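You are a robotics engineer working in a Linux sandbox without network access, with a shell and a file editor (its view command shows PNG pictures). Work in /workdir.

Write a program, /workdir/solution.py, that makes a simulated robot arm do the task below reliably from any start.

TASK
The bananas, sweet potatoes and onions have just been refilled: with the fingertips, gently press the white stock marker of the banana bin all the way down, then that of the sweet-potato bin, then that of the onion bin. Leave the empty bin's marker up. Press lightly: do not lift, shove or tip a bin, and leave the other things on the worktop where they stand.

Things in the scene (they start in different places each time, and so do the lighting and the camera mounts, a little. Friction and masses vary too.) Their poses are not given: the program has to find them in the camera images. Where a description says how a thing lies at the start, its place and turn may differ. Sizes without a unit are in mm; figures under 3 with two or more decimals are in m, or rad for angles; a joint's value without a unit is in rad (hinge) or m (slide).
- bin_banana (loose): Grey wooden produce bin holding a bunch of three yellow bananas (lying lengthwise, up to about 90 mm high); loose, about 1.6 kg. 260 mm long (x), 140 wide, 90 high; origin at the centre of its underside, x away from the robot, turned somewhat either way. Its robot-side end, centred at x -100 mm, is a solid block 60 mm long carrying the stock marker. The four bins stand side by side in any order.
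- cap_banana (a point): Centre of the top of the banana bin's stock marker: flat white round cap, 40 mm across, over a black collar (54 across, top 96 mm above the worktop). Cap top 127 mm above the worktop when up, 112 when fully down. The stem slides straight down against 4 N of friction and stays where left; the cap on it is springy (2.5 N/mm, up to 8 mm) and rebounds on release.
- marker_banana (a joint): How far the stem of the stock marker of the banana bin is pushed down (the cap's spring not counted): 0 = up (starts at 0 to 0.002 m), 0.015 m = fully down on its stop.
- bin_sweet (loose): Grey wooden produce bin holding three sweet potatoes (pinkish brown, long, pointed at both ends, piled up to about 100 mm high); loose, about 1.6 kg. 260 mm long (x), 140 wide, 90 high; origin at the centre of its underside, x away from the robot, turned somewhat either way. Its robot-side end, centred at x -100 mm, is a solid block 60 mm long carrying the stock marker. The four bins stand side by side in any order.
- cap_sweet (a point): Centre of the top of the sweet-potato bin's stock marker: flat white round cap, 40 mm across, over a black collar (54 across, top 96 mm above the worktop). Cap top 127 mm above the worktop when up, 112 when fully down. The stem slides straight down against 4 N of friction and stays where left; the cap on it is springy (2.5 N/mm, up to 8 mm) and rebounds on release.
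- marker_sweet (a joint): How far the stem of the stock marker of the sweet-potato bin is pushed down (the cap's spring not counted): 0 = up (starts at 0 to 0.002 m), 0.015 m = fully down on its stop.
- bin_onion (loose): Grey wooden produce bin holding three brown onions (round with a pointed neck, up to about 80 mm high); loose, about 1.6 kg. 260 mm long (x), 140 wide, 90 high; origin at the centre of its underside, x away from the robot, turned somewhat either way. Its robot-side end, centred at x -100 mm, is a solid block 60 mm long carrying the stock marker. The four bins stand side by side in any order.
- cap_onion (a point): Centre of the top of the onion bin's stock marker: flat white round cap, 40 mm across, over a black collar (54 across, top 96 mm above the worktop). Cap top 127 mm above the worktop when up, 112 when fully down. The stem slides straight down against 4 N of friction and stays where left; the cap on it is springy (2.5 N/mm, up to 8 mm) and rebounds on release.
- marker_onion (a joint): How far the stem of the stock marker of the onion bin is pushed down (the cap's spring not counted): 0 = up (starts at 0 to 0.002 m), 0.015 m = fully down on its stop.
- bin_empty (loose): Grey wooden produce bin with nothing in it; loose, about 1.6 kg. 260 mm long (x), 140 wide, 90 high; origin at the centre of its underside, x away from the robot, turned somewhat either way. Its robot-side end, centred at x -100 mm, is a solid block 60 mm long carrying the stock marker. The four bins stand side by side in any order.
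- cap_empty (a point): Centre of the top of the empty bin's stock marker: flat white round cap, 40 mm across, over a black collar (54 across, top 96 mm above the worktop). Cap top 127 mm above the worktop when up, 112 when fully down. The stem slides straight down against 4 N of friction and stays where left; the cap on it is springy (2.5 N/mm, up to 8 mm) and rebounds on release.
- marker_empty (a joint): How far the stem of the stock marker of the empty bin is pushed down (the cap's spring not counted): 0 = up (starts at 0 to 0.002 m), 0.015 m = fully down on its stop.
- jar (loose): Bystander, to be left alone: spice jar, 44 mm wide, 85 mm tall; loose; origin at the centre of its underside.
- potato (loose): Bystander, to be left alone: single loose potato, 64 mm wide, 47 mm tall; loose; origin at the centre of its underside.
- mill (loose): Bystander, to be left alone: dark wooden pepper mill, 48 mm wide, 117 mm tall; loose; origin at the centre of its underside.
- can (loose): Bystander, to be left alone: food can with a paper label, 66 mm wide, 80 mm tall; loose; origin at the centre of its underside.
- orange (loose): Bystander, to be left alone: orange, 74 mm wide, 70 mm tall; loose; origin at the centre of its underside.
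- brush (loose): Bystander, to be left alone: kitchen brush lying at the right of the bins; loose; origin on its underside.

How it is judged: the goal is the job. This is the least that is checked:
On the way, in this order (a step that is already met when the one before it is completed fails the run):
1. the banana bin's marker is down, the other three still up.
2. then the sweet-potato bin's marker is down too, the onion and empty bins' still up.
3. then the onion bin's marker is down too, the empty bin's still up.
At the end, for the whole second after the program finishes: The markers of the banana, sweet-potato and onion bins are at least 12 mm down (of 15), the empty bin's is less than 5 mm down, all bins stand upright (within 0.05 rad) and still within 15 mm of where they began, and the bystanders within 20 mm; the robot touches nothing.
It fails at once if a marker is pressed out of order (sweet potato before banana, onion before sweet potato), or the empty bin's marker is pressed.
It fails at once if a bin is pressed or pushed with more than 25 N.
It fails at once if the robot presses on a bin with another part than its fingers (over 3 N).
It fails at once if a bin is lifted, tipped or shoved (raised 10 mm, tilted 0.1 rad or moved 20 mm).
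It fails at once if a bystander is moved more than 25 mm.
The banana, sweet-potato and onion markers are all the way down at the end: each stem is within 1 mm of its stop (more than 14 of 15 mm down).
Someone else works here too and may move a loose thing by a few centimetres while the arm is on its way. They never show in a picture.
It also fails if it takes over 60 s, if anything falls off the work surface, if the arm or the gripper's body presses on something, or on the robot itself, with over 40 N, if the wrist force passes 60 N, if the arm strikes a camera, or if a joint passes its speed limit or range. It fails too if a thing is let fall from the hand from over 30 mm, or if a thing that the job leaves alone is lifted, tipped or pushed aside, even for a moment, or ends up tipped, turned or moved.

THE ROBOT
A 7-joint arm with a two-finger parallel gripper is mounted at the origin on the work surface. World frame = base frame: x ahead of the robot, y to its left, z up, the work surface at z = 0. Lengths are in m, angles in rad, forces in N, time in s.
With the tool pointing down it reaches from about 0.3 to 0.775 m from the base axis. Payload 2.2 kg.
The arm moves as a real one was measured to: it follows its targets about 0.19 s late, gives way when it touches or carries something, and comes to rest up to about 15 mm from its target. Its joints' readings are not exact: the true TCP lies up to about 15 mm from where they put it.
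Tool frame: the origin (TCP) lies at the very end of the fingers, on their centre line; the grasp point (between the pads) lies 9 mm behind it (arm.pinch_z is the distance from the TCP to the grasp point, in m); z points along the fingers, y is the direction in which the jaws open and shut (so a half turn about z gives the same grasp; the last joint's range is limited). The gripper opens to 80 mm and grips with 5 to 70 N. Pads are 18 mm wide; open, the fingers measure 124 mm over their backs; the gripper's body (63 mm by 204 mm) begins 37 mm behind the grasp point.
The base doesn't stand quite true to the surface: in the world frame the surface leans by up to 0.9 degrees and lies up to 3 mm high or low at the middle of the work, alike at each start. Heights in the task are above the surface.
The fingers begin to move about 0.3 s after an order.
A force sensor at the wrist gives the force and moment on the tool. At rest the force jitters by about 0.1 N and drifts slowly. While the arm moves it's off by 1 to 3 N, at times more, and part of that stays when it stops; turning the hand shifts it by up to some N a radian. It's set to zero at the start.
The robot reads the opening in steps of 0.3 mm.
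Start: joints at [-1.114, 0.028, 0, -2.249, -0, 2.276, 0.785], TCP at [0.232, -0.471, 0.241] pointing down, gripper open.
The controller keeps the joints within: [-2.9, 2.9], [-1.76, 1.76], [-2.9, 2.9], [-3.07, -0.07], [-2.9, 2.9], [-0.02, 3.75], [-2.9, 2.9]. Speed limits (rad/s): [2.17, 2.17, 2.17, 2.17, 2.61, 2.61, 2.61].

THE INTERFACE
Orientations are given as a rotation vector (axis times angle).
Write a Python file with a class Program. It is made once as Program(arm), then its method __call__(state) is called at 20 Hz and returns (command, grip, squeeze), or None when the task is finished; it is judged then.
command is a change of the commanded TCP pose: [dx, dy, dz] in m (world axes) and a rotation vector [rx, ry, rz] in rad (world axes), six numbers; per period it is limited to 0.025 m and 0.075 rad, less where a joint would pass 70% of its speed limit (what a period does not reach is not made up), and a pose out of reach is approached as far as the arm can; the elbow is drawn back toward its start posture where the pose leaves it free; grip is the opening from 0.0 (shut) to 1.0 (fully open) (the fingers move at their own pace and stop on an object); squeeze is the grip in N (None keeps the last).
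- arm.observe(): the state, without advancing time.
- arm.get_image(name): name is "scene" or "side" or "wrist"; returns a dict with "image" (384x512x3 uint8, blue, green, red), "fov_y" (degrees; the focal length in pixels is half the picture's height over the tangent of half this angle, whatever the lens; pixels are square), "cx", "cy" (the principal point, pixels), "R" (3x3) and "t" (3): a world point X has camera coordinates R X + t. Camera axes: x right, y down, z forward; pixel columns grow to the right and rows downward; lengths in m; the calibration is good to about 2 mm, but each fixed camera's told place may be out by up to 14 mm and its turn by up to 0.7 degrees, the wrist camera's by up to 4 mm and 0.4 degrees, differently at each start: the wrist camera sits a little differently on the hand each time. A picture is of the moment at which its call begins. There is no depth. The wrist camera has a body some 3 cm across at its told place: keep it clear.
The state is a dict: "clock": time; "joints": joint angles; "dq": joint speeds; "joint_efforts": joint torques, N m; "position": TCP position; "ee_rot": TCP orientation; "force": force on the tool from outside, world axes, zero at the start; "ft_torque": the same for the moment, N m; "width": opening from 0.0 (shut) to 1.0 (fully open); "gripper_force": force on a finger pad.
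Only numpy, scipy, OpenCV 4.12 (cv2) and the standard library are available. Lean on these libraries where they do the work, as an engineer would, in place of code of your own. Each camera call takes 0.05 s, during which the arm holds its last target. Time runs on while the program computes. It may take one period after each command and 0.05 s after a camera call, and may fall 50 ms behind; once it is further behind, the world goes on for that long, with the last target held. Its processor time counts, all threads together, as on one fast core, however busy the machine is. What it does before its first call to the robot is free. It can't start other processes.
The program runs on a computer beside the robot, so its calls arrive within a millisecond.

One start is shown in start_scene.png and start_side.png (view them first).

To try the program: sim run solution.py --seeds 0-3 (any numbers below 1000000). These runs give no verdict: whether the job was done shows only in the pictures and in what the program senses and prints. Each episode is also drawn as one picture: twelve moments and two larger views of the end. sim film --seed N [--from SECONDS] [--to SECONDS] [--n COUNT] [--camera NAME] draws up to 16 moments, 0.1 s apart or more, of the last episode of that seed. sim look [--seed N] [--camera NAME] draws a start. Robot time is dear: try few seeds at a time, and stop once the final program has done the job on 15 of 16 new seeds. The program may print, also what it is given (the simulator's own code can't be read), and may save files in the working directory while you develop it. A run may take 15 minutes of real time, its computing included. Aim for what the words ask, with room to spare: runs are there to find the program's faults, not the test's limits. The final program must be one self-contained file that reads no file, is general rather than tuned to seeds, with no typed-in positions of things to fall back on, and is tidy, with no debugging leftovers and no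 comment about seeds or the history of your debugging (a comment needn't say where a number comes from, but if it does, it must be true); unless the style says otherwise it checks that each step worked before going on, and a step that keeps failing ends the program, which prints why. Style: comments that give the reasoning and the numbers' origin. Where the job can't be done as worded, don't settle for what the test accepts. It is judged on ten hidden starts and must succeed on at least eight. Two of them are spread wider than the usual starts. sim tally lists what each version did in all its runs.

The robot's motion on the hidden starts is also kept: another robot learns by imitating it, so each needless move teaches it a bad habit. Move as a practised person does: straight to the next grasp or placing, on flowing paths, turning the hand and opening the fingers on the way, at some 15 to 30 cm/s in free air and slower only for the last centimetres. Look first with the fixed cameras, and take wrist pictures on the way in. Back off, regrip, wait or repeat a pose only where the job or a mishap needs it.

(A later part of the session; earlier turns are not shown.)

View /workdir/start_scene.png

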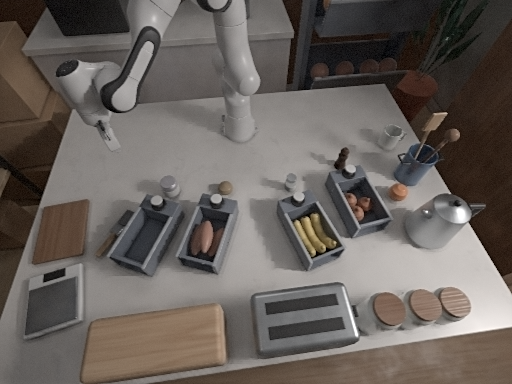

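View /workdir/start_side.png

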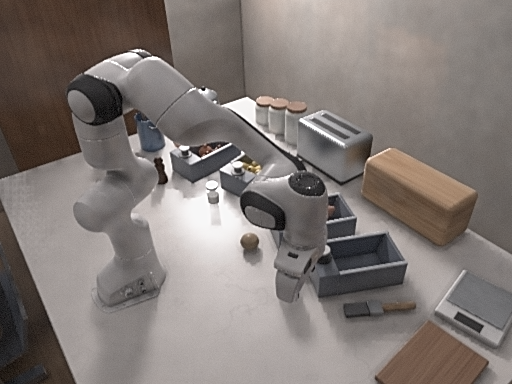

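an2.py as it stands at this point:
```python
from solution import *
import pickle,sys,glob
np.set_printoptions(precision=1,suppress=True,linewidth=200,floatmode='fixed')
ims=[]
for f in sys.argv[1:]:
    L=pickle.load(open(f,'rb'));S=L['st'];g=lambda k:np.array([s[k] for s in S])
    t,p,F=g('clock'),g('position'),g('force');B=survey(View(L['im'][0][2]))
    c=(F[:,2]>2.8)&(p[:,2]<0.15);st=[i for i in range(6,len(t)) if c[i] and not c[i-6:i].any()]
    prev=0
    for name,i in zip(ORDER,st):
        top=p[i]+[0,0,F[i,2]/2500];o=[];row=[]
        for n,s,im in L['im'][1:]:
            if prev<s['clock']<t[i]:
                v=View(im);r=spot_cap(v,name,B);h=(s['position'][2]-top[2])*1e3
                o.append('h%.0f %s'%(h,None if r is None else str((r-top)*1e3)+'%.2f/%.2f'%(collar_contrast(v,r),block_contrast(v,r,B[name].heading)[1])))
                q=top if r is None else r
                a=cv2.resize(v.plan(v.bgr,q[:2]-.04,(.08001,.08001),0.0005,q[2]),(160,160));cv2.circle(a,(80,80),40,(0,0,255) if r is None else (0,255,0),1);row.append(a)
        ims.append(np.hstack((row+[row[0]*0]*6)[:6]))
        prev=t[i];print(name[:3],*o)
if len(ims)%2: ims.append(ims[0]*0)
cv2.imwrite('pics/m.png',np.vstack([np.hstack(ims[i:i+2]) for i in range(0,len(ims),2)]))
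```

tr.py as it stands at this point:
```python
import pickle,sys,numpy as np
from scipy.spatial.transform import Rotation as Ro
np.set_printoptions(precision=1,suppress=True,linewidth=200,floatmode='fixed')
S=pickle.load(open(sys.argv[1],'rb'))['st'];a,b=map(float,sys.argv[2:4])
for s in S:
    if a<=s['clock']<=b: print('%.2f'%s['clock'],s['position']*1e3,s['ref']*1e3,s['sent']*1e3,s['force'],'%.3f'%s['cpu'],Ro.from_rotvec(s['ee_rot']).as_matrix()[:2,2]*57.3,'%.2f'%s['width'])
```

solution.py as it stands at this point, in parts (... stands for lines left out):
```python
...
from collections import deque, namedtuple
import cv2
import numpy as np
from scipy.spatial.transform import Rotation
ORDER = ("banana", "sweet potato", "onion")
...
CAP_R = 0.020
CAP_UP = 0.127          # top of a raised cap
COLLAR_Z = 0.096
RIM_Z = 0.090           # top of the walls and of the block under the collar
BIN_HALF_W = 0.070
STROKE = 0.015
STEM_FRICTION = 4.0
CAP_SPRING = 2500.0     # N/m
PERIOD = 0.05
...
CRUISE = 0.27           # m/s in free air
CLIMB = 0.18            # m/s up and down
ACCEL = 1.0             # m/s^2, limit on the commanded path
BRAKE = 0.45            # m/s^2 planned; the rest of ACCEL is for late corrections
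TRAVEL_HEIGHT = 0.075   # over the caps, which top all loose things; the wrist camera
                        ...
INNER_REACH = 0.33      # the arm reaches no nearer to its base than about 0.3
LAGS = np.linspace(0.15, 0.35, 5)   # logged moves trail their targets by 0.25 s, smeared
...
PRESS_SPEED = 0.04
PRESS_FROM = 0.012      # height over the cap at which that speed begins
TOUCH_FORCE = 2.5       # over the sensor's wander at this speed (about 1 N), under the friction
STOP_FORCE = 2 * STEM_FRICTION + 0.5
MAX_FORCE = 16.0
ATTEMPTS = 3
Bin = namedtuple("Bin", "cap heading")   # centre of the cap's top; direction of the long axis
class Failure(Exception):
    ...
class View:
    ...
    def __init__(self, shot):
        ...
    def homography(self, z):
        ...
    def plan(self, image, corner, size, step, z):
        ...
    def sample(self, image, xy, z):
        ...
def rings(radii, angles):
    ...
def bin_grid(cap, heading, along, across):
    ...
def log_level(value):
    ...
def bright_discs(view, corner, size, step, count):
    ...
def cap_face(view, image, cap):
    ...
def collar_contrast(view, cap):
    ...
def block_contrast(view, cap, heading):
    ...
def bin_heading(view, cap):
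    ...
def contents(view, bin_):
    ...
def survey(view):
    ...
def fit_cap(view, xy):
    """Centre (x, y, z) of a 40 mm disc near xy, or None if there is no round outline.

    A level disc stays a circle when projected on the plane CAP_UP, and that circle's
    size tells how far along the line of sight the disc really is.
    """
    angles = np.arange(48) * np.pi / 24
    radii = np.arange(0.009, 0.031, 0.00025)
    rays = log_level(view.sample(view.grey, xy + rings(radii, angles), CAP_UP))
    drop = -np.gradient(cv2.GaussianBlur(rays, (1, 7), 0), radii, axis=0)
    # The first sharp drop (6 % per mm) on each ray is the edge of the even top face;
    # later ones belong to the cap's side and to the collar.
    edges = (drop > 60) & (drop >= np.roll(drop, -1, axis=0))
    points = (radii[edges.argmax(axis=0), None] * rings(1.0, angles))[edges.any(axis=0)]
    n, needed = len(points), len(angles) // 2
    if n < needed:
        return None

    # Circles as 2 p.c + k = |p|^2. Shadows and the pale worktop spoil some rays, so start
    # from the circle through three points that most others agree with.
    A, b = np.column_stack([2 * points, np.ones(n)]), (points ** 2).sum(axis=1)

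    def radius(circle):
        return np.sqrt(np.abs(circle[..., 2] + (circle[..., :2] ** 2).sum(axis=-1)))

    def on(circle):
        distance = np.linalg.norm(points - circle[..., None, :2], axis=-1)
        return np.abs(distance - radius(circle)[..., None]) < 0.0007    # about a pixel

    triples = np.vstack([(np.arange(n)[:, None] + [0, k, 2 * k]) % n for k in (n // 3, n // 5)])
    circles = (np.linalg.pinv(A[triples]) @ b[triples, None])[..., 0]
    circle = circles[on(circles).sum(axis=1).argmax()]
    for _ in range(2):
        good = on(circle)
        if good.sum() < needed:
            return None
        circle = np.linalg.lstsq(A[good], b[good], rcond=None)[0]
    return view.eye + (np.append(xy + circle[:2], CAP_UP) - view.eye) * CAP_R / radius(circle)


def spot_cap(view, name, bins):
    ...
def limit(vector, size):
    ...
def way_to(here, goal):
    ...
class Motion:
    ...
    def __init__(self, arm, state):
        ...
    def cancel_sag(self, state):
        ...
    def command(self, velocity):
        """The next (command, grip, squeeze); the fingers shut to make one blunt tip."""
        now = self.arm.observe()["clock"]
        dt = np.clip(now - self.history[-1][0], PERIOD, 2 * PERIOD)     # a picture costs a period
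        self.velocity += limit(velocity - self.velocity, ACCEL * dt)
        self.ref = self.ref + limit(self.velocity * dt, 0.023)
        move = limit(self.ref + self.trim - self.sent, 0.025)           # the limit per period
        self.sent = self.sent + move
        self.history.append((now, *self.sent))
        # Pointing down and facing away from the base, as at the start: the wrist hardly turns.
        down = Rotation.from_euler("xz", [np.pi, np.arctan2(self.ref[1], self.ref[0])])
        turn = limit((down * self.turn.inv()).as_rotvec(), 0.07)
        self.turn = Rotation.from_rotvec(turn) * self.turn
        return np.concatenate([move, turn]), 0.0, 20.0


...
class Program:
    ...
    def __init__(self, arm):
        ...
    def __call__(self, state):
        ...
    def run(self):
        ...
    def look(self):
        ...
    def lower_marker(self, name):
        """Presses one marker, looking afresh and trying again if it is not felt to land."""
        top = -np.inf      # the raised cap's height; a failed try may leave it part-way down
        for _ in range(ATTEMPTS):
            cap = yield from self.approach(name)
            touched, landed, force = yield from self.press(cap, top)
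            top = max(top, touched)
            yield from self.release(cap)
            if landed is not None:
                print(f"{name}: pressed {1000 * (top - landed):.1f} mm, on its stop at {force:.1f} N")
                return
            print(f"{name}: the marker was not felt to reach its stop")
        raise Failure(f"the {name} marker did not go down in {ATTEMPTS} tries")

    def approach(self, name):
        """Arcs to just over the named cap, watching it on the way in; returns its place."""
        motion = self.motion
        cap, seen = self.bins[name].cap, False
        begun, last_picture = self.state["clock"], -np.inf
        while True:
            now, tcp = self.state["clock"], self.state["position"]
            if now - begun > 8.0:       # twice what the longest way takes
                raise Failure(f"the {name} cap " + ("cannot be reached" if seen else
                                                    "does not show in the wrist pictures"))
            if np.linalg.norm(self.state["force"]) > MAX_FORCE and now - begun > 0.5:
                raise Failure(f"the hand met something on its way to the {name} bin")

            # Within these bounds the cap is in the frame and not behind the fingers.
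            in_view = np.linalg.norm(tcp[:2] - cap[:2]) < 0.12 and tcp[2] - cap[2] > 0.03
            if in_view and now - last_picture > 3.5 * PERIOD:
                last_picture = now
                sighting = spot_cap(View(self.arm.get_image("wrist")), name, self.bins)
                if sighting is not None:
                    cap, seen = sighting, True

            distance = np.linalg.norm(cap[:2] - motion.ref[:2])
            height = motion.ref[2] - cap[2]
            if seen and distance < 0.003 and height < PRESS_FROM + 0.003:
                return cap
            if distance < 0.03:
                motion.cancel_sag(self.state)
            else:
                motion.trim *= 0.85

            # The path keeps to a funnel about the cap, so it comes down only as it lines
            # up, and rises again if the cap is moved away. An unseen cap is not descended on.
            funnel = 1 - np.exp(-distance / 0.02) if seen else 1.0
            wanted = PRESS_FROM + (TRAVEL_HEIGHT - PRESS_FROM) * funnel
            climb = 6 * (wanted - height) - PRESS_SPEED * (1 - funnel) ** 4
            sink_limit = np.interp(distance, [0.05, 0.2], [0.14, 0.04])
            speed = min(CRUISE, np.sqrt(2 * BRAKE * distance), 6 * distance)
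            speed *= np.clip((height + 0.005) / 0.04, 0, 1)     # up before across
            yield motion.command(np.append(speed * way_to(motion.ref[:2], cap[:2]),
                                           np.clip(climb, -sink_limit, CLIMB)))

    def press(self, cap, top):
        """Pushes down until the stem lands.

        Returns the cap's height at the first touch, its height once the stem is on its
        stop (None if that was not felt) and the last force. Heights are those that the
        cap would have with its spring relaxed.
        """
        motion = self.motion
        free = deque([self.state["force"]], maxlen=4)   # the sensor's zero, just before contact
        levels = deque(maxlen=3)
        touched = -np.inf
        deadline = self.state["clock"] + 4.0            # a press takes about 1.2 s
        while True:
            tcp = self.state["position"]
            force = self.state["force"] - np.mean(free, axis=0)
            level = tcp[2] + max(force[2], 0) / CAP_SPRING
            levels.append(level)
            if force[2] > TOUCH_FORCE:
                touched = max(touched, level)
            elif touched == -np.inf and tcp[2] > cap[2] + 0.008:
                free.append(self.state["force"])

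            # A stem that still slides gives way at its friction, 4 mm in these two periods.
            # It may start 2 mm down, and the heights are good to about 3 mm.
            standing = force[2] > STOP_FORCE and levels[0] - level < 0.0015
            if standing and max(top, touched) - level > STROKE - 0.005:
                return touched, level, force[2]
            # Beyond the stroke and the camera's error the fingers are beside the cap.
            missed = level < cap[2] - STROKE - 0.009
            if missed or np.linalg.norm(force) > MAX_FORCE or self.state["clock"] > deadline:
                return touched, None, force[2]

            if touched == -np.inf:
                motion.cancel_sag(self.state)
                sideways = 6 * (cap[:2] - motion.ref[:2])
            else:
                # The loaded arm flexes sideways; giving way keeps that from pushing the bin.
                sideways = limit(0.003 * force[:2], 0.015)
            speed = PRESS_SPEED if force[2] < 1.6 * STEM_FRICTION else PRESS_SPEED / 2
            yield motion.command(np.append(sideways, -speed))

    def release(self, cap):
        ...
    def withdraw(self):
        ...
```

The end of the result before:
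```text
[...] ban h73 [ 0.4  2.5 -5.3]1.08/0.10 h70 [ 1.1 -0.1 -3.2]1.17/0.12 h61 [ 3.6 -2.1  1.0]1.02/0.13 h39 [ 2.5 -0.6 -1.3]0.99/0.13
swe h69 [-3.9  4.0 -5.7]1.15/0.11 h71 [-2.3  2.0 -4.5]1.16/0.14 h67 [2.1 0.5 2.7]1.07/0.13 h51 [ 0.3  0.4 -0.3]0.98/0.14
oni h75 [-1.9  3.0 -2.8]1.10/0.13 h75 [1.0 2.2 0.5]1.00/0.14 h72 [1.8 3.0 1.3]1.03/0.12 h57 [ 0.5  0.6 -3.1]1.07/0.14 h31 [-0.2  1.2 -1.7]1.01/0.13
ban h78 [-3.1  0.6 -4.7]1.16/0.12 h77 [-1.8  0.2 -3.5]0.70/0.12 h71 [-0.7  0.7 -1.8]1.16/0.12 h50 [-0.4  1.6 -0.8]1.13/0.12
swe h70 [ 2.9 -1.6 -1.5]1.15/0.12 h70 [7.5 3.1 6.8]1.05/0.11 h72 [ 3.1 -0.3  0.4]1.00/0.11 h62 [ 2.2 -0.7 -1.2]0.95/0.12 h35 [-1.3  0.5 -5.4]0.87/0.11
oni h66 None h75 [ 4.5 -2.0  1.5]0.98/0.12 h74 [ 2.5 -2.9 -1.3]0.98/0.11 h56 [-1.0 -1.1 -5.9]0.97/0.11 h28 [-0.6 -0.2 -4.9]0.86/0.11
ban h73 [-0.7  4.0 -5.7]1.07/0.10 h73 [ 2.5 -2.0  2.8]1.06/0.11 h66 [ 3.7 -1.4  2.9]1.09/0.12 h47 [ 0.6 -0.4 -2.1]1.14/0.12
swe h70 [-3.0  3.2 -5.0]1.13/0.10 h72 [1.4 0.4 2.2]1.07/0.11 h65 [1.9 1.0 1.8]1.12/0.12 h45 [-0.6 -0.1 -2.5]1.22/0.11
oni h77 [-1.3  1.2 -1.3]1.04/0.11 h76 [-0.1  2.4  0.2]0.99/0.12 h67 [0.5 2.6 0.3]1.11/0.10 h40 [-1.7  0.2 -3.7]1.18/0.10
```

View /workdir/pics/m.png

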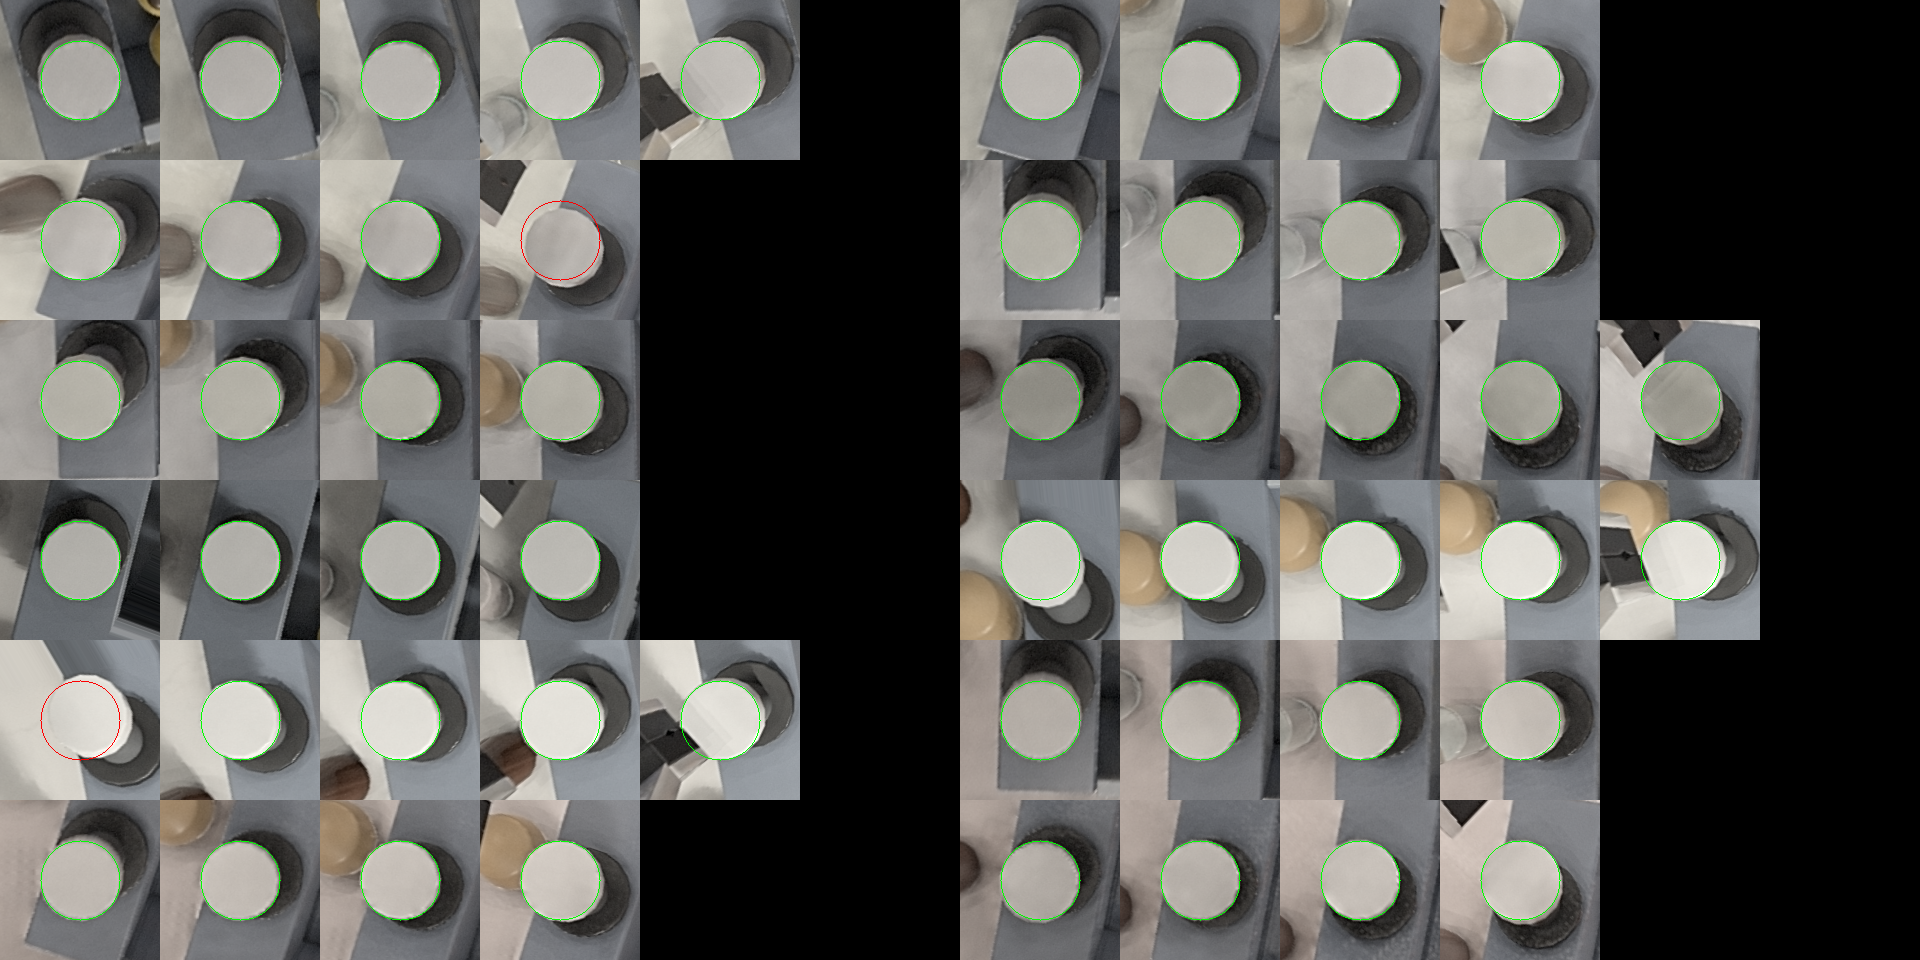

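```bash
cd /workdir; python3 - <<'E'
s=open('solution.py').read()
def rep(a,b):
    global s
    assert s.count(a)==1,a
    s=s.replace(a,b)
rep('''    # later ones belong to the cap's side and to the collar.
    edges = (drop > 60) & (drop >= np.roll(drop, -1, axis=0))
''','''    # later ones belong to the cap's side and to the collar. A ray without a drop runs
    # from a shaded cap onto brighter worktop, and there the rise is the edge.
    drop *= np.where(drop.max(axis=0) > 60, 1, -1)
    edges = (drop > 60) & (drop >= np.roll(drop, -1, axis=0))
''')
rep("n, needed = len(points), len(angles) // 2","n, needed = len(points), 0.4 * len(angles)")
rep("self.velocity += limit(velocity - self.velocity, ACCEL * dt)","self.velocity += limit(limit(velocity, CRUISE) - self.velocity, ACCEL * dt)")
rep("        begun, last_picture = self","        heights = deque(maxlen=3)       # one picture gives the height to about 5 mm\n        begun, last_picture = self")
rep("                    cap, seen = sighting, True\n","                    heights.append(sighting[2])\n                    cap, seen = np.append(sighting[:2], np.median(heights)), True\n")
rep('''            touched, landed, force = yield from self.press(cap, top)
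            top = max(top, touched)
''','''            top, landed, force = yield from self.press(cap, top)
''')
rep("Returns the cap's height at the first touch, its height","Returns the highest that the cap has been felt, its height")
rep('''once the stem is on its
        stop (None if that was not felt) and the last force. Heights are those that the
        cap would have with its spring relaxed.''','''once the stem is on
        its stop (None if that was not felt) and the last force. Heights are those that
        the cap would have with its spring relaxed.''')
rep("        touched = -np.inf\n","        touch = None                                    # where the present contact began\n")
a=s.index("            if force[2] > TOUCH_FORCE:");b=s.index("            # Beyond the stroke")
s=s[:a]+'''            if touch is None and force[2] > TOUCH_FORCE:
                touch = level
            elif force[2] < TOUCH_FORCE / 2:
                touch = None
            if touch is None and tcp[2] > cap[2] + 0.010:
                free.append(self.state["force"])

            # A contact that begins far below the cap is with the collar or the block.
            if touch is not None and touch > cap[2] - (CAP_UP - COLLAR_Z) / 2:
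                top = max(top, touch)
                # A stem that still slides gives way 4 mm in these two periods.
                standing = force[2] > STOP_FORCE and levels[0] - level < 0.0015
                # It may start 2 mm down; 3 mm more allow for the error of the heights.
                if standing and top - level > STROKE - 0.005:
                    return top, level, force[2]
'''+s[b:]
rep("return touched, None, force[2]","return top, None, force[2]")
rep("if touched == -np.inf:","if touch is None:")
rep("limit(0.003 * force[:2], 0.015)","limit(0.004 * force[:2], 0.02)")
open('solution.py','w').write(s)
E
python3 an2.py data/r*.pkl | grep -c None; mv data/r*.pkl old/; cat solution.py wrap.txt > dev.py; sim run dev.py --seeds 107,119,143 || sim run dev.py --seeds 119;  python3 an.py data/r*.pkl; python3 an2.py data/r*.pkl
```

View /workdir/pics/m.png

```text
0
seed 107: ran (15.3 s)
  peaks (forces smoothed over 0.04 s; joint_speed as a share of its limit): {'wrist_N': 13.21, 'joint_speed': 0.29}
  printed:
    banana: pressed 14.6 mm, on its stop at 11.1 N
    sweet potato: pressed 14.3 mm, on its stop at 9.8 N
    onion: pressed 14.1 mm, on its stop at 10.4 N
    Done: the three markers are down.
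    data/r1799217335_12827.pkl
seed 119: ran (15.55 s)
  peaks (forces smoothed over 0.04 s; joint_speed as a share of its limit): {'wrist_N': 12.01, 'joint_speed': 0.29}
  printed:
    banana: pressed 14.8 mm, on its stop at 9.7 N
    sweet potato: pressed 13.5 mm, on its stop at 10.1 N
    onion: pressed 13.7 mm, on its stop at 9.2 N
    Done: the three markers are down.
    data/r1799217341_12826.pkl
seed 143: ran (13.45 s)
  peaks (forces smoothed over 0.04 s; joint_speed as a share of its limit): {'wrist_N': 12.47, 'joint_speed': 0.26}
  printed:
    banana: pressed 15.5 mm, on its stop at 10.5 N
    sweet potato: pressed 15.1 mm, on its stop at 10.2 N
    onion: pressed 13.7 mm, on its stop at 10.6 N
    Done: the three markers are down.
    data/r1799217338_12828.pkl
seed 107 drawn, picture: /workdir/pics/film_15_107.png
seed 119 drawn, picture: /workdir/pics/film_15_119.png
seed 143 drawn, picture: /workdir/pics/film_15_143.png
3 run
data/r1799217335_12827.pkl cpu max 0.027 first 0.19 min r 0.337 end z 0.163 Fend [-0.0  0.8  0.4]
  banan t 4.5-5.5 seen oooo scene err [-4.8  9.1 -0.2] spread [4.0 2.9 5.2] touch [ 0.5 -1.4  3.5] slip [-0.2  0.6] v 28 Fz 12.7 Fxy 5.2
  sweet t 9.7-10.6 seen ooooo scene err [-20.1  -5.2  -1.7] spread [4.8 4.4 4.9] touch [0.2 0.8 4.5] slip [ 0.7 -1.0] v 33 Fz 11.5 Fxy 5.4
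  onion t 12.6-13.6 seen xooo scene err [-17.3  -5.9  -2.5] spread [2.1 1.6 2.0] touch [-3.5  0.3  3.7] slip [0.3 0.1] v 39 Fz 11.0 Fxy 6.4
data/r1799217338_12828.pkl cpu max 0.027 first 0.21 min r 0.42 end z 0.162 Fend [-0.4  0.2  1.0]
  banan t 3.5-4.5 seen oooo scene err [-13.4  -6.4  -3.0] spread [5.0 7.1 9.1] touch [1.4 0.2 5.6] slip [0.1 0.5] v 32 Fz 12.2 Fxy 5.9
  sweet t 7.6-8.6 seen ooooo scene err [-20.7 -13.7  -0.8] spread [3.9 6.3 5.5] touch [-0.2  0.7  4.1] slip [ 0.8 -0.7] v 36 Fz 11.1 Fxy 5.5
  onion t 10.8-11.8 seen xoooo scene err [-21.0 -11.4  -4.0] spread [2.5 1.5 5.7] touch [-2.6 -0.1  4.9] slip [0.2 0.2] v 40 Fz 11.9 Fxy 6.1
data/r1799217341_12826.pkl cpu max 0.023 first 0.14 min r 0.424 end z 0.163 Fend [0.3 0.5 1.2]
  banan t 2.9-3.9 seen oooo scene err [7.0 0.8 1.7] spread [ 4.4  6.8 12.4] touch [1.1 0.2 0.3] slip [0.3 0.3] v 38 Fz 11.4 Fxy 6.4
  sweet t 7.5-8.4 seen oooo scene err [-17.1 -15.1   3.2] spread [1.8 3.3 9.9] touch [ 1.8 -0.1 -1.1] slip [-0.0  1.0] v 39 Fz 11.6 Fxy 5.0
  onion t 12.9-13.8 seen oooo scene err [4.3 2.1 2.3] spread [4.2 3.5 6.9] touch [ 2.4 -0.4 -0.4] slip [ 0.2 -0.1] v 43 Fz 10.8 Fxy 5.7
ban h79 [-3.6  4.3 -6.7]1.18/0.11 h77 [-0.9  2.2 -2.5]1.16/0.11 h70 [ 0.3  2.9 -1.6]1.17/0.12 h53 [-0.5  1.4 -4.6]1.18/0.12
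swe h75 [ 4.4 -5.2 -2.3]1.16/0.11 h75 [ 2.5 -4.7 -3.2]1.08/0.11 h71 [ 1.0 -3.4 -4.6]1.10/0.12 h54 [-0.4 -1.4 -7.2]1.09/0.11 h27 [-0.2 -0.8 -5.9]1.06/0.11
oni h69 None h69 [ 1.4  1.3 -7.0]1.03/0.10 h69 [ 2.8 -0.3 -5.4]1.10/0.11 h58 [ 3.5 -0.3 -5.0]1.10/0.11
ban h76 [ -3.2   6.9 -11.7]1.14/0.11 h75 [-2.4  4.2 -9.3]0.98/0.11 h62 [ 1.8  1.5 -2.7]1.14/0.12 h37 [-1.4 -0.2 -6.7]1.11/0.13
swe h74 [ 3.9 -3.9  0.0]0.81/0.05 h74 [ 1.1 -7.0 -3.8]0.95/0.12 h73 [ 0.0 -6.0 -3.7]1.03/0.12 h62 [ 0.2 -2.2 -3.9]0.97/0.12 h35 [ 0.2 -0.7 -5.5]0.91/0.11
oni h68 None h69 [ 2.5 -1.5 -3.3]0.87/0.11 h69 [ 4.6 -1.2 -0.8]0.97/0.12 h55 [ 2.1 -1.1 -6.5]0.97/0.12 h33 [ 2.6  0.1 -6.4]0.98/0.12
ban h74 [-2.1  6.2 -7.1]1.11/0.10 h74 [-0.6  1.7  0.5]1.25/0.12 h69 [ 2.3 -0.7  5.3]1.25/0.10 h56 [-1.1 -0.2 -1.7]1.15/0.11
swe h76 [-1.2 -0.3  9.6]1.07/0.08 h76 [-0.5  1.6  4.9]1.02/0.11 h73 [0.1 3.0 6.0]1.15/0.11 h53 [-1.8  0.1 -0.3]0.87/0.09
oni h76 [ 1.8 -1.7  5.0]0.78/0.10 h77 [ 0.2 -3.1  2.9]0.89/0.11 h76 [ 1.2 -2.0  5.8]1.00/0.10 h53 [-2.4  0.4 -1.1]1.01/0.10
```

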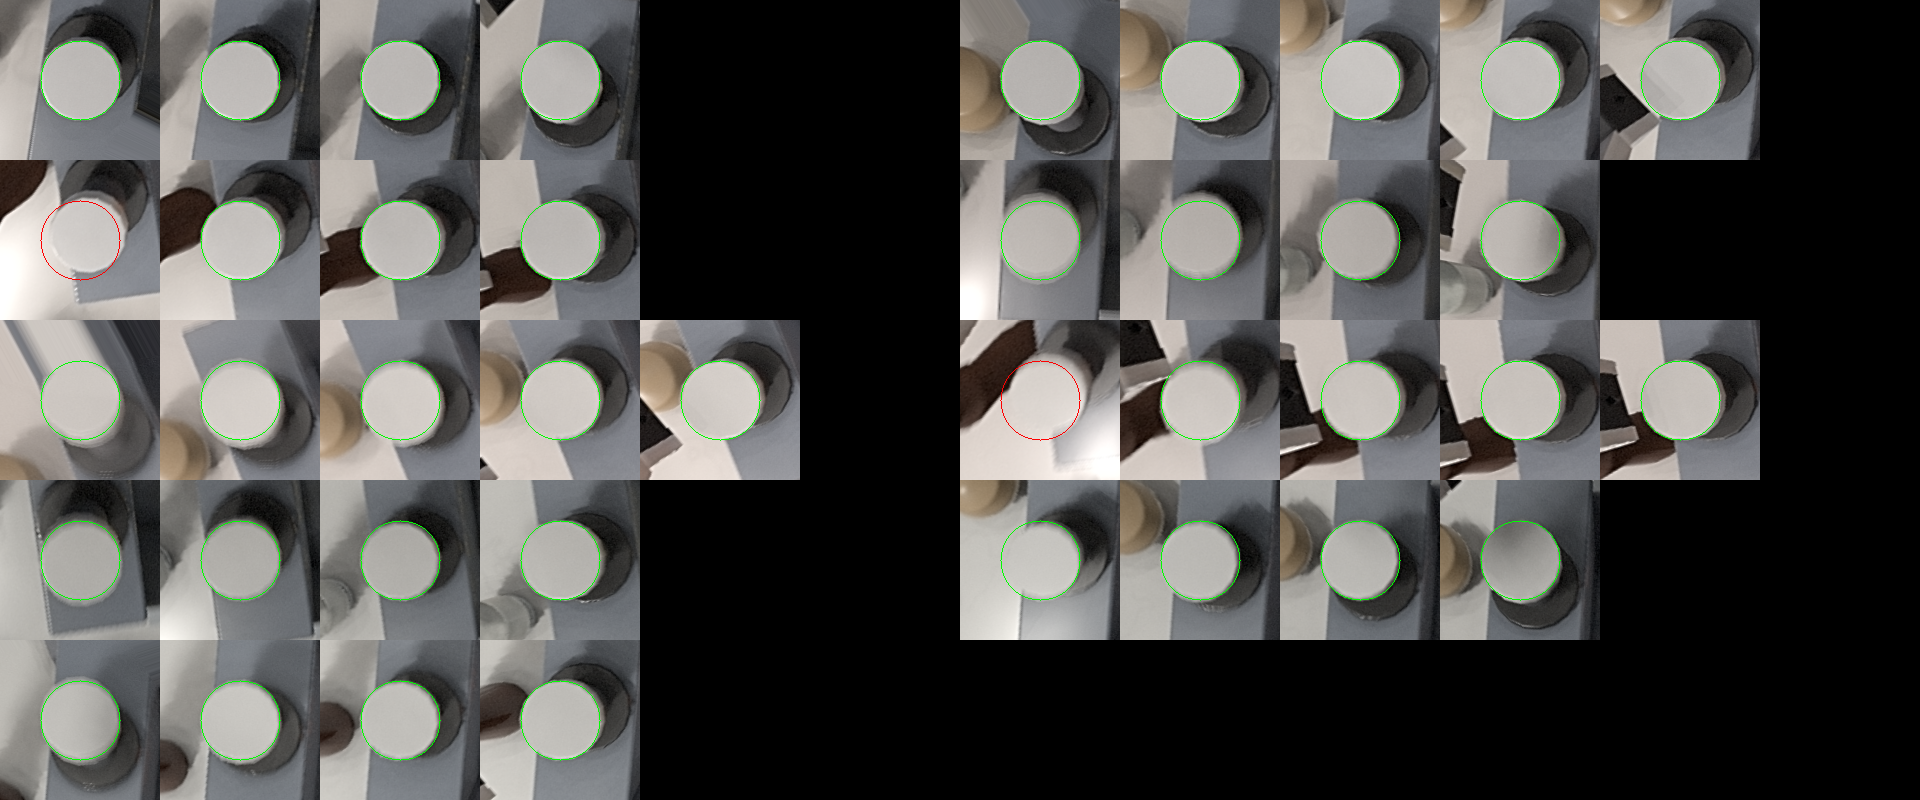

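```bash
cd /workdir; python3 - <<'E'
s=open('solution.py').read()
def rep(a,b):
    global s
    assert s.count(a)==1,a
    s=s.replace(a,b)
rep('''            if touch is not None and touch > cap[2] - (CAP_UP - COLLAR_Z) / 2:
''','''            on_cap = touch is not None and touch > cap[2] - (CAP_UP - COLLAR_Z) / 2
            if on_cap:
''')
rep('''            # Beyond the stroke and the camera's error the fingers are beside the cap.
            missed = level < cap[2] - STROKE - 0.009
''','''            # This far beyond the stroke the fingers are beside the cap, just over the collar.
            missed = level < (touch if on_cap else cap[2]) - STROKE - 0.008
''')
rep('''        begun, last_picture = self.state["clock"], -np.inf
''','''        begun, last_picture, pictures = self.state["clock"], -np.inf, 0
''')
rep("                last_picture = now\n","                last_picture, pictures = now, pictures + 1\n")
rep('''np.median(heights)), True
''','''np.median(heights)), True
                elif not seen and pictures == 6:
                    # A cap moved toward the base hides behind the fingers: look from there.
                    cap = cap - np.append(limit(cap[:2], 0.045), 0)
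''')
open('solution.py','w').write(s)
E
cat > fake.txt <<'E'

_Q = Program
class Program(_Q):
    def __init__(s, arm):
        super().__init__(arm); s.n = 0; get = s.arm.get_image; s.k = 0
        def fake(name):
            im = dict(get(name))
            if name == 'wrist':
                z = s.state['position'][2]; d = np.zeros(3)
                if s.n == 0 and z > 0.185: d = np.array([0.02, 0.03, 0])
                if s.n == 1: d = np.array([0.0, 0.042, 0])
                if s.n == 3:
                    s.k += 1
                    if s.k < 9: im['image'] = im['image'] * 0
                im['t'] = im['t'] - im['R'] @ d
            return im
        s.arm.get_image = fake
    def press(s, cap, top):
        r = yield from super().press(cap, top); s.n += 1; return r
E
mv data/r*.pkl old/; cat solution.py wrap.txt fake.txt > dev.py; sim run dev.py --seeds 6; python3 an.py data/r*.pkl 2>&1 | tail -5
```

View /workdir/pics/p.png

```text
seed 6: ran (16.85 s)
  peaks (forces smoothed over 0.04 s; joint_speed as a share of its limit): {'wrist_N': 11.81, 'joint_speed': 0.22}
  printed:
    banana: pressed 15.7 mm, on its stop at 9.6 N
    sweet potato: the marker was not felt to reach its stop
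    sweet potato: pressed 11.3 mm, on its stop at 10.8 N
    onion: pressed 13.6 mm, on its stop at 11.3 N
    Done: the three markers are down.
    data/r1799217419_18115.pkl
seed 6 drawn, picture: /workdir/pics/film_16_6.png
1 run
Traceback (most recent call last):
  File "/workdir/an.py", line 15, in <module>
    ok=[s[2] for s in sg if s[2] is not None];cap=ok[-1]
                                                  ~~^^^^
IndexError: list index out of range
```

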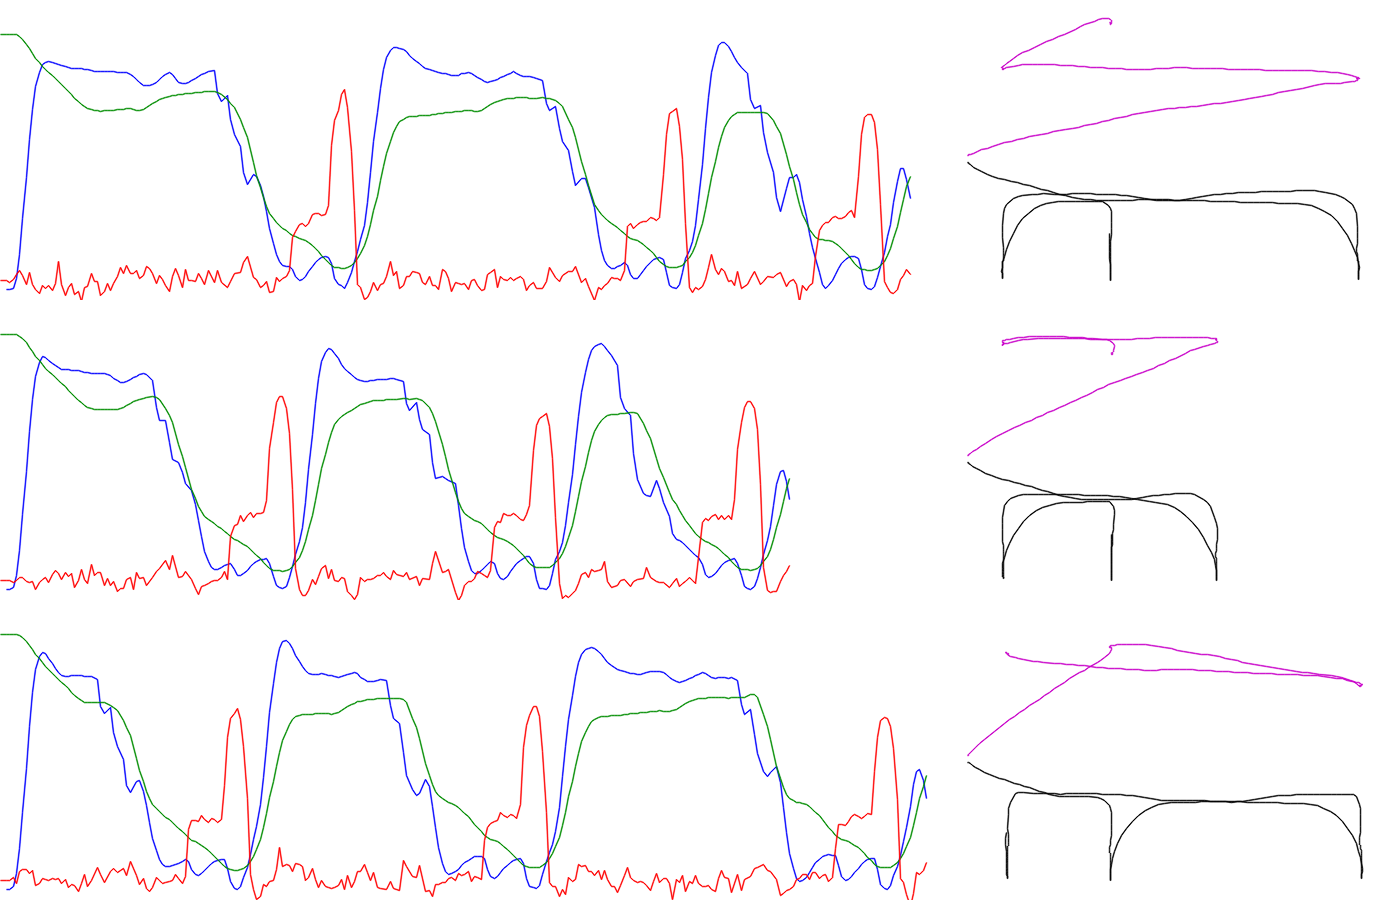

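```bash
cd /workdir; python3 tr.py data/r*.pkl 1.2 10.2 | cut -c1-100 | awk 'NR%2==0'
```

```text
1.25 [ 340.1 -254.7  203.8] [ 359.8 -195.0  202.8] [ 359.8 -195.0  202.8] [ 0.8 -0.6  0.2] 0.001 [-1
1.35 [ 350.9 -229.8  201.4] [ 371.1 -170.5  202.4] [ 371.1 -170.5  202.4] [ 0.3  0.1 -0.1] 0.001 [-1
1.45 [ 361.8 -205.0  200.3] [ 382.5 -146.0  202.2] [ 382.5 -146.0  202.2] [ 0.5  0.5 -0.1] 0.001 [-1
1.55 [ 372.8 -180.2  200.1] [ 393.8 -121.5  202.1] [ 393.8 -121.5  202.1] [ 0.5 -0.5  1.2] 0.001 [-1
1.65 [ 383.7 -155.5  200.4] [405.1 -97.0 202.0] [405.1 -97.0 202.0] [-1.1 -0.2  0.3] 0.001 [-1.4  0.
1.75 [ 393.5 -130.6  200.3] [416.5 -72.4 202.0] [416.5 -72.4 202.0] [-0.9 -0.1 -0.6] 0.002 [-1.3 -0.
1.85 [ 401.8 -105.7  200.4] [427.8 -47.9 202.0] [427.8 -47.9 202.0] [-1.0 -0.1  0.3] 0.002 [-1.2 -0.
1.95 [410.1 -81.2 201.9] [439.2 -23.4 202.0] [439.2 -23.4 202.0] [-1.1 -0.0 -1.0] 0.001 [-1.0 -0.8] 
2.05 [419.5 -56.7 204.1] [450.5   1.1 202.0] [450.5   1.1 202.0] [-1.6  0.4 -0.3] 0.002 [-0.6 -0.9] 
2.15 [429.7 -32.1 205.8] [461.7  25.1 202.0] [461.7  25.1 202.0] [-0.7  0.3 -0.1] 0.001 [-0.2 -0.8] 
2.30 [445.6   4.7 207.1] [477.6  56.7 200.4] [477.6  56.7 200.4] [-0.6  1.7  0.4] 0.001 [ 0.2 -0.4] 
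2.40 [455.1  25.0 207.0] [492.4  83.4 196.6] [492.4  83.4 196.6] [-1.4 -0.0 -1.0] 0.022 [ 0.3 -0.2] 
2.55 [470.6  55.3 205.9] [499.4  95.7 188.6] [501.4  95.8 188.6] [-1.0 -0.3  0.9] 0.001 [ 0.5 -0.0] 
2.70 [485.2  81.0 201.8] [504.9 100.6 167.6] [508.2 101.0 167.6] [-0.7  1.2  0.5] 0.002 [ 0.5 -0.1] 
2.80 [492.5  92.7 195.1] [505.4 101.2 147.0] [509.6 101.7 147.0] [-0.9  0.1  1.0] 0.017 [ 0.3 -0.1] 
2.95 [500.1  99.9 175.7] [505.4 101.2 140.5] [510.1 101.7 140.5] [-1.4  0.3 -0.3] 0.001 [-0.0  0.0] 
3.05 [502.8  99.7 160.5] [505.4 101.3 136.5] [510.0 102.0 136.5] [-0.7  0.2  0.1] 0.002 [-0.2  0.1] 
3.15 [503.6  98.7 146.9] [505.4 101.3 132.5] [509.9 102.5 132.5] [-1.0  0.4 -0.4] 0.001 [-0.6  0.3] 
3.25 [504.2  98.4 138.3] [505.4 101.3 128.5] [509.7 103.0 128.5] [-1.0 -0.2 -0.4] 0.002 [-0.8  0.4] 
3.35 [504.9  99.1 133.7] [505.4 101.3 124.5] [509.4 103.3 124.5] [-0.8 -0.2 -0.1] 0.001 [-0.9  0.4] 
3.45 [505.2 100.2 130.9] [505.4 101.3 120.5] [509.1 103.2 120.5] [-1.0 -0.3  0.2] 0.001 [-0.9  0.4] 
3.55 [505.4 100.6 128.7] [505.1 101.0 116.5] [508.7 102.8 116.5] [-1.9 -1.3  2.8] 0.003 [-0.8  0.3] 
3.65 [505.5 100.5 127.5] [504.4 100.5 112.5] [508.0 102.4 112.5] [-2.8 -0.8  3.6] 0.001 [-0.8  0.2] 
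3.75 [505.5 100.5 125.9] [503.5 100.2 108.5] [507.0 102.1 108.5] [-3.2 -0.8  3.9] 0.001 [-0.8  0.1] 
3.85 [505.5 100.5 123.2] [502.4  99.9 104.5] [506.0 101.8 104.5] [-3.5 -0.3  3.8] 0.001 [-0.8  0.1] 
3.95 [505.5 100.5 119.6] [501.4  99.8 100.5] [505.0 101.7 100.5] [-3.0 -0.0  3.9] 0.001 [-0.8  0.1] 
4.05 [505.4 100.6 115.5] [500.6  99.7  96.5] [504.1 101.5  96.5] [-2.8 -0.1  4.2] 0.002 [-0.7  0.1] 
4.15 [505.3 100.6 111.6] [499.8  99.5  93.5] [503.3 101.3  93.5] [-3.0 -0.1  6.8] 0.001 [-0.6  0.1] 
4.25 [505.4 100.7 109.8] [499.2  99.4  99.0] [502.8 101.2  99.0] [-4.3 -0.1 10.3] 0.001 [-0.5  0.1] 
4.35 [505.4 100.7 109.5] [499.1  99.3 114.5] [502.7 101.2 114.5] [-4.7 -0.3 11.0] 0.001 [-0.5 -0.0] 
4.45 [505.7 100.8 110.5] [499.1  99.3 132.5] [502.7 101.2 132.5] [-6.5 -0.5  8.5] 0.001 [-0.3 -0.1] 
4.55 [506.6 100.9 114.4] [501.0  92.1 150.5] [503.6  93.4 150.5] [-1.8 -0.1  0.2] 0.000 [ 0.0 -0.2] 
4.65 [508.0 100.5 121.7] [505.6  75.3 167.7] [507.4  76.3 167.7] [-1.3  0.3 -0.6] 0.001 [ 0.4 -0.1] 
4.75 [509.1  95.3 133.8] [511.5  53.3 182.1] [512.8  54.0 182.1] [-1.4  0.6 -0.5] 0.001 [ 0.3 -0.2] 
4.85 [512.4  82.6 150.8] [518.0  28.9 191.7] [519.0  29.4 191.7] [-1.1  1.1 -0.3] 0.001 [ 0.4 -0.5] 
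4.95 [517.3  62.7 169.0] [524.9   3.4 196.9] [525.6   3.7 196.9] [-1.2  0.9  0.5] 0.001 [ 0.5 -0.7] 
5.05 [522.6  37.6 184.0] [531.9 -22.6 199.5] [532.4 -22.3 199.5] [-1.2  0.0  1.2] 0.001 [ 0.8 -0.9] 
5.15 [527.7  10.3 193.6] [538.9 -48.6 200.8] [539.2 -48.4 200.8] [-0.3  0.1  0.2] 0.001 [ 1.0 -1.0] 
5.30 [533.9 -30.4 200.8] [548.4 -73.7 196.9] [548.4 -72.2 196.9] [-0.6 -0.9 -0.3] 0.001 [ 1.1 -1.1] 
5.40 [537.5 -52.3 203.0] [550.9 -83.7 178.5] [551.2 -80.8 178.5] [-0.6 -1.0  0.3] 0.021 [ 1.2 -1.2] 
5.55 [544.0 -75.7 199.8] [551.0 -85.2 164.5] [552.2 -81.8 164.5] [-0.3 -1.5  2.0] 0.002 [ 1.1 -1.2] 
5.70 [544.9 -82.9 183.7] [550.3 -85.8 146.0] [552.7 -82.8 146.0] [-1.1 -0.1  0.4] 0.001 [ 0.0 -1.0] 
5.80 [545.6 -83.0 169.6] [550.0 -85.6 139.3] [553.4 -83.4 139.3] [-1.3 -0.3  0.3] 0.019 [-0.4 -0.9] 
5.95 [546.4 -82.9 149.3] [550.0 -85.5 135.3] [553.8 -84.2 135.3] [-0.7  0.5 -0.7] 0.001 [-0.7 -0.7] 
6.05 [546.9 -82.8 141.2] [550.0 -85.5 131.3] [554.0 -84.9 131.3] [-0.9  0.1 -0.1] 0.002 [-0.8 -0.7] 
6.15 [547.8 -83.1 136.7] [549.9 -85.5 127.3] [554.1 -85.4 127.3] [-0.9  0.2  0.0] 0.001 [-0.9 -0.7] 
6.25 [548.5 -83.6 133.8] [549.9 -85.5 123.3] [553.9 -85.7 123.3] [-0.8  0.1  0.5] 0.002 [-0.8 -0.7] 
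6.35 [548.8 -84.1 131.1] [549.9 -85.5 119.3] [553.8 -85.9 119.3] [-0.8  0.2  0.2] 0.002 [-0.8 -0.7] 
6.45 [549.0 -84.4 127.8] [549.9 -85.5 115.3] [553.6 -86.0 115.3] [-1.1 -0.3  0.1] 0.001 [-0.8 -0.7] 
6.55 [549.1 -84.7 124.1] [549.9 -85.5 111.3] [553.5 -86.1 111.3] [-1.2 -0.4  0.1] 0.002 [-0.8 -0.7] 
6.65 [549.1 -84.8 120.0] [549.9 -85.5 107.3] [553.3 -86.2 107.3] [-1.2 -0.2 -0.3] 0.001 [-0.8 -0.7] 
6.75 [549.1 -84.9 115.9] [549.9 -85.5 103.3] [553.2 -86.2 103.3] [-0.6  0.4 -0.1] 0.001 [-0.8 -0.7] 
6.85 [549.1 -85.0 111.9] [549.9 -85.5  99.3] [553.1 -86.2  99.3] [-0.8  0.2  0.2] 0.002 [-0.8 -0.7] 
6.95 [549.0 -85.0 107.9] [549.9 -85.5  95.3] [553.0 -86.2  95.3] [-0.8  0.2  0.6] 0.001 [-0.8 -0.6] 
7.05 [549.3 -85.0 104.6] [549.9 -85.5  93.8] [553.0 -86.3  93.8] [-1.7  1.6  3.5] 0.001 [-0.7 -0.6] 
7.15 [549.5 -85.0 103.1] [549.9 -85.5 102.3] [553.0 -86.3 102.3] [-1.9  1.4  3.8] 0.001 [-0.7 -0.6] 
7.25 [549.5 -85.0 102.6] [549.9 -85.5 119.3] [553.0 -86.3 119.3] [-2.4  1.4  3.5] 0.001 [-0.7 -0.6] 
7.35 [550.6 -85.2 103.8] [550.2 -86.7 137.3] [552.8 -87.4 137.3] [-2.5  1.6  0.7] 0.001 [-0.5 -0.6] 
7.45 [553.7 -85.8 109.0] [552.0 -94.4 155.3] [553.5 -94.9 155.3] [-1.0  0.1 -0.8] 0.001 [ 0.0 -0.7] 
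7.55 [556.4 -87.5 120.8] [ 554.4 -104.6  173.3] [ 554.3 -104.9  173.3] [-1.0  0.0 -1.4] 0.001 [ 0.2 
7.65 [558.6 -92.4 138.4] [ 555.7 -110.5  188.2] [ 554.2 -110.5  188.2] [-0.6  0.7 -0.8] 0.001 [ 0.2 
7.75 [ 560.0 -101.0  158.7] [ 554.3 -118.3  191.4] [ 551.6 -118.0  191.4] [-0.3 -0.3  0.2] 0.027 [ 0
7.90 [ 559.9 -112.5  184.4] [ 551.9 -123.5  183.1] [ 548.5 -122.6  183.1] [-0.6 -0.6  1.8] 0.003 [ 0
8.05 [ 557.9 -120.1  191.3] [ 549.4 -126.7  162.1] [ 545.7 -125.5  162.1] [-0.2 -0.4  0.4] 0.002 [ 0
8.15 [ 553.1 -123.5  186.1] [ 548.6 -127.4  144.6] [ 544.9 -126.1  144.6] [-1.1 -0.3  1.4] 0.023 [ 0
8.30 [ 546.5 -125.6  168.2] [ 548.4 -127.5  139.7] [ 546.0 -126.6  139.7] [-1.4 -0.4 -0.5] 0.002 [-0
8.40 [ 544.8 -125.7  155.2] [ 548.2 -127.6  135.7] [ 547.0 -127.1  135.7] [-1.0  0.2 -0.5] 0.001 [-0
8.50 [ 544.5 -125.7  144.7] [ 548.1 -127.6  131.7] [ 547.7 -127.5  131.7] [-0.9  0.2 -0.6] 0.002 [-0
8.60 [ 544.6 -125.8  138.0] [ 548.1 -127.6  127.7] [ 548.4 -127.9  127.7] [-1.0  0.2 -0.2] 0.001 [-1
8.70 [ 544.7 -126.1  134.0] [ 548.0 -127.6  123.7] [ 549.0 -128.2  123.7] [-0.7  0.1  0.4] 0.001 [-1
8.80 [ 544.9 -126.5  131.0] [ 548.0 -127.6  119.7] [ 549.5 -128.3  119.7] [-0.8  0.1 -0.0] 0.001 [-0
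8.90 [ 545.1 -126.8  128.0] [ 548.0 -127.6  115.7] [ 549.9 -128.4  115.7] [-0.9 -0.3  0.3] 0.001 [-0
9.00 [ 545.2 -127.0  124.9] [ 547.8 -127.4  111.7] [ 549.9 -128.2  111.7] [-2.0  1.5  3.8] 0.001 [-0
9.10 [ 545.2 -126.9  123.4] [ 547.3 -127.0  107.7] [ 549.4 -127.7  107.7] [-2.3  1.2  3.9] 0.001 [-0
9.20 [ 545.2 -126.9  121.6] [ 546.6 -126.5  103.7] [ 548.7 -127.3  103.7] [-2.8  1.0  4.1] 0.001 [-0
9.30 [ 545.2 -126.9  118.9] [ 545.9 -126.2   99.7] [ 548.0 -127.0   99.7] [-2.7  0.8  4.3] 0.002 [-0
9.40 [ 545.2 -126.8  115.2] [ 545.3 -126.0   95.7] [ 547.4 -126.8   95.7] [-2.5  0.6  4.0] 0.001 [-0
9.50 [ 545.2 -126.8  111.6] [ 544.2 -125.7   92.7] [ 546.3 -126.5   92.7] [-4.3  0.7  8.7] 0.002 [-0
9.60 [ 545.8 -126.9  111.1] [ 543.4 -125.5   98.2] [ 545.4 -126.3   98.2] [-4.2  0.5 10.8] 0.001 [-0
9.70 [ 546.3 -127.1  111.3] [ 543.2 -125.5  113.7] [ 545.3 -126.3  113.7] [-4.1  0.6 10.1] 0.001 [-0
9.80 [ 546.5 -127.1  111.9] [ 543.2 -125.3  131.7] [ 544.9 -125.9  131.7] [-4.3  0.5  8.4] 0.001 [-0
9.90 [ 547.9 -127.5  115.6] [ 542.0 -117.4  149.7] [ 543.3 -117.9  149.7] [-0.8  0.5  0.2] 0.002 [-0
10.00 [ 549.4 -127.4  122.1] [539.5 -99.7 166.9] [ 540.4 -100.1  166.9] [-0.9 -0.4 -1.2] 0.002 [ 0.2
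10.10 [ 550.0 -123.2  133.7] [536.2 -77.2 181.4] [536.9 -77.5 181.4] [-1.0 -0.9 -0.3] 0.001 [ 0.2 -0
10.20 [ 551.2 -111.2  150.5] [532.6 -52.4 191.3] [533.1 -52.6 191.3] [-0.4 -1.9 -0.2] 0.002 [ 0.2 -0
```

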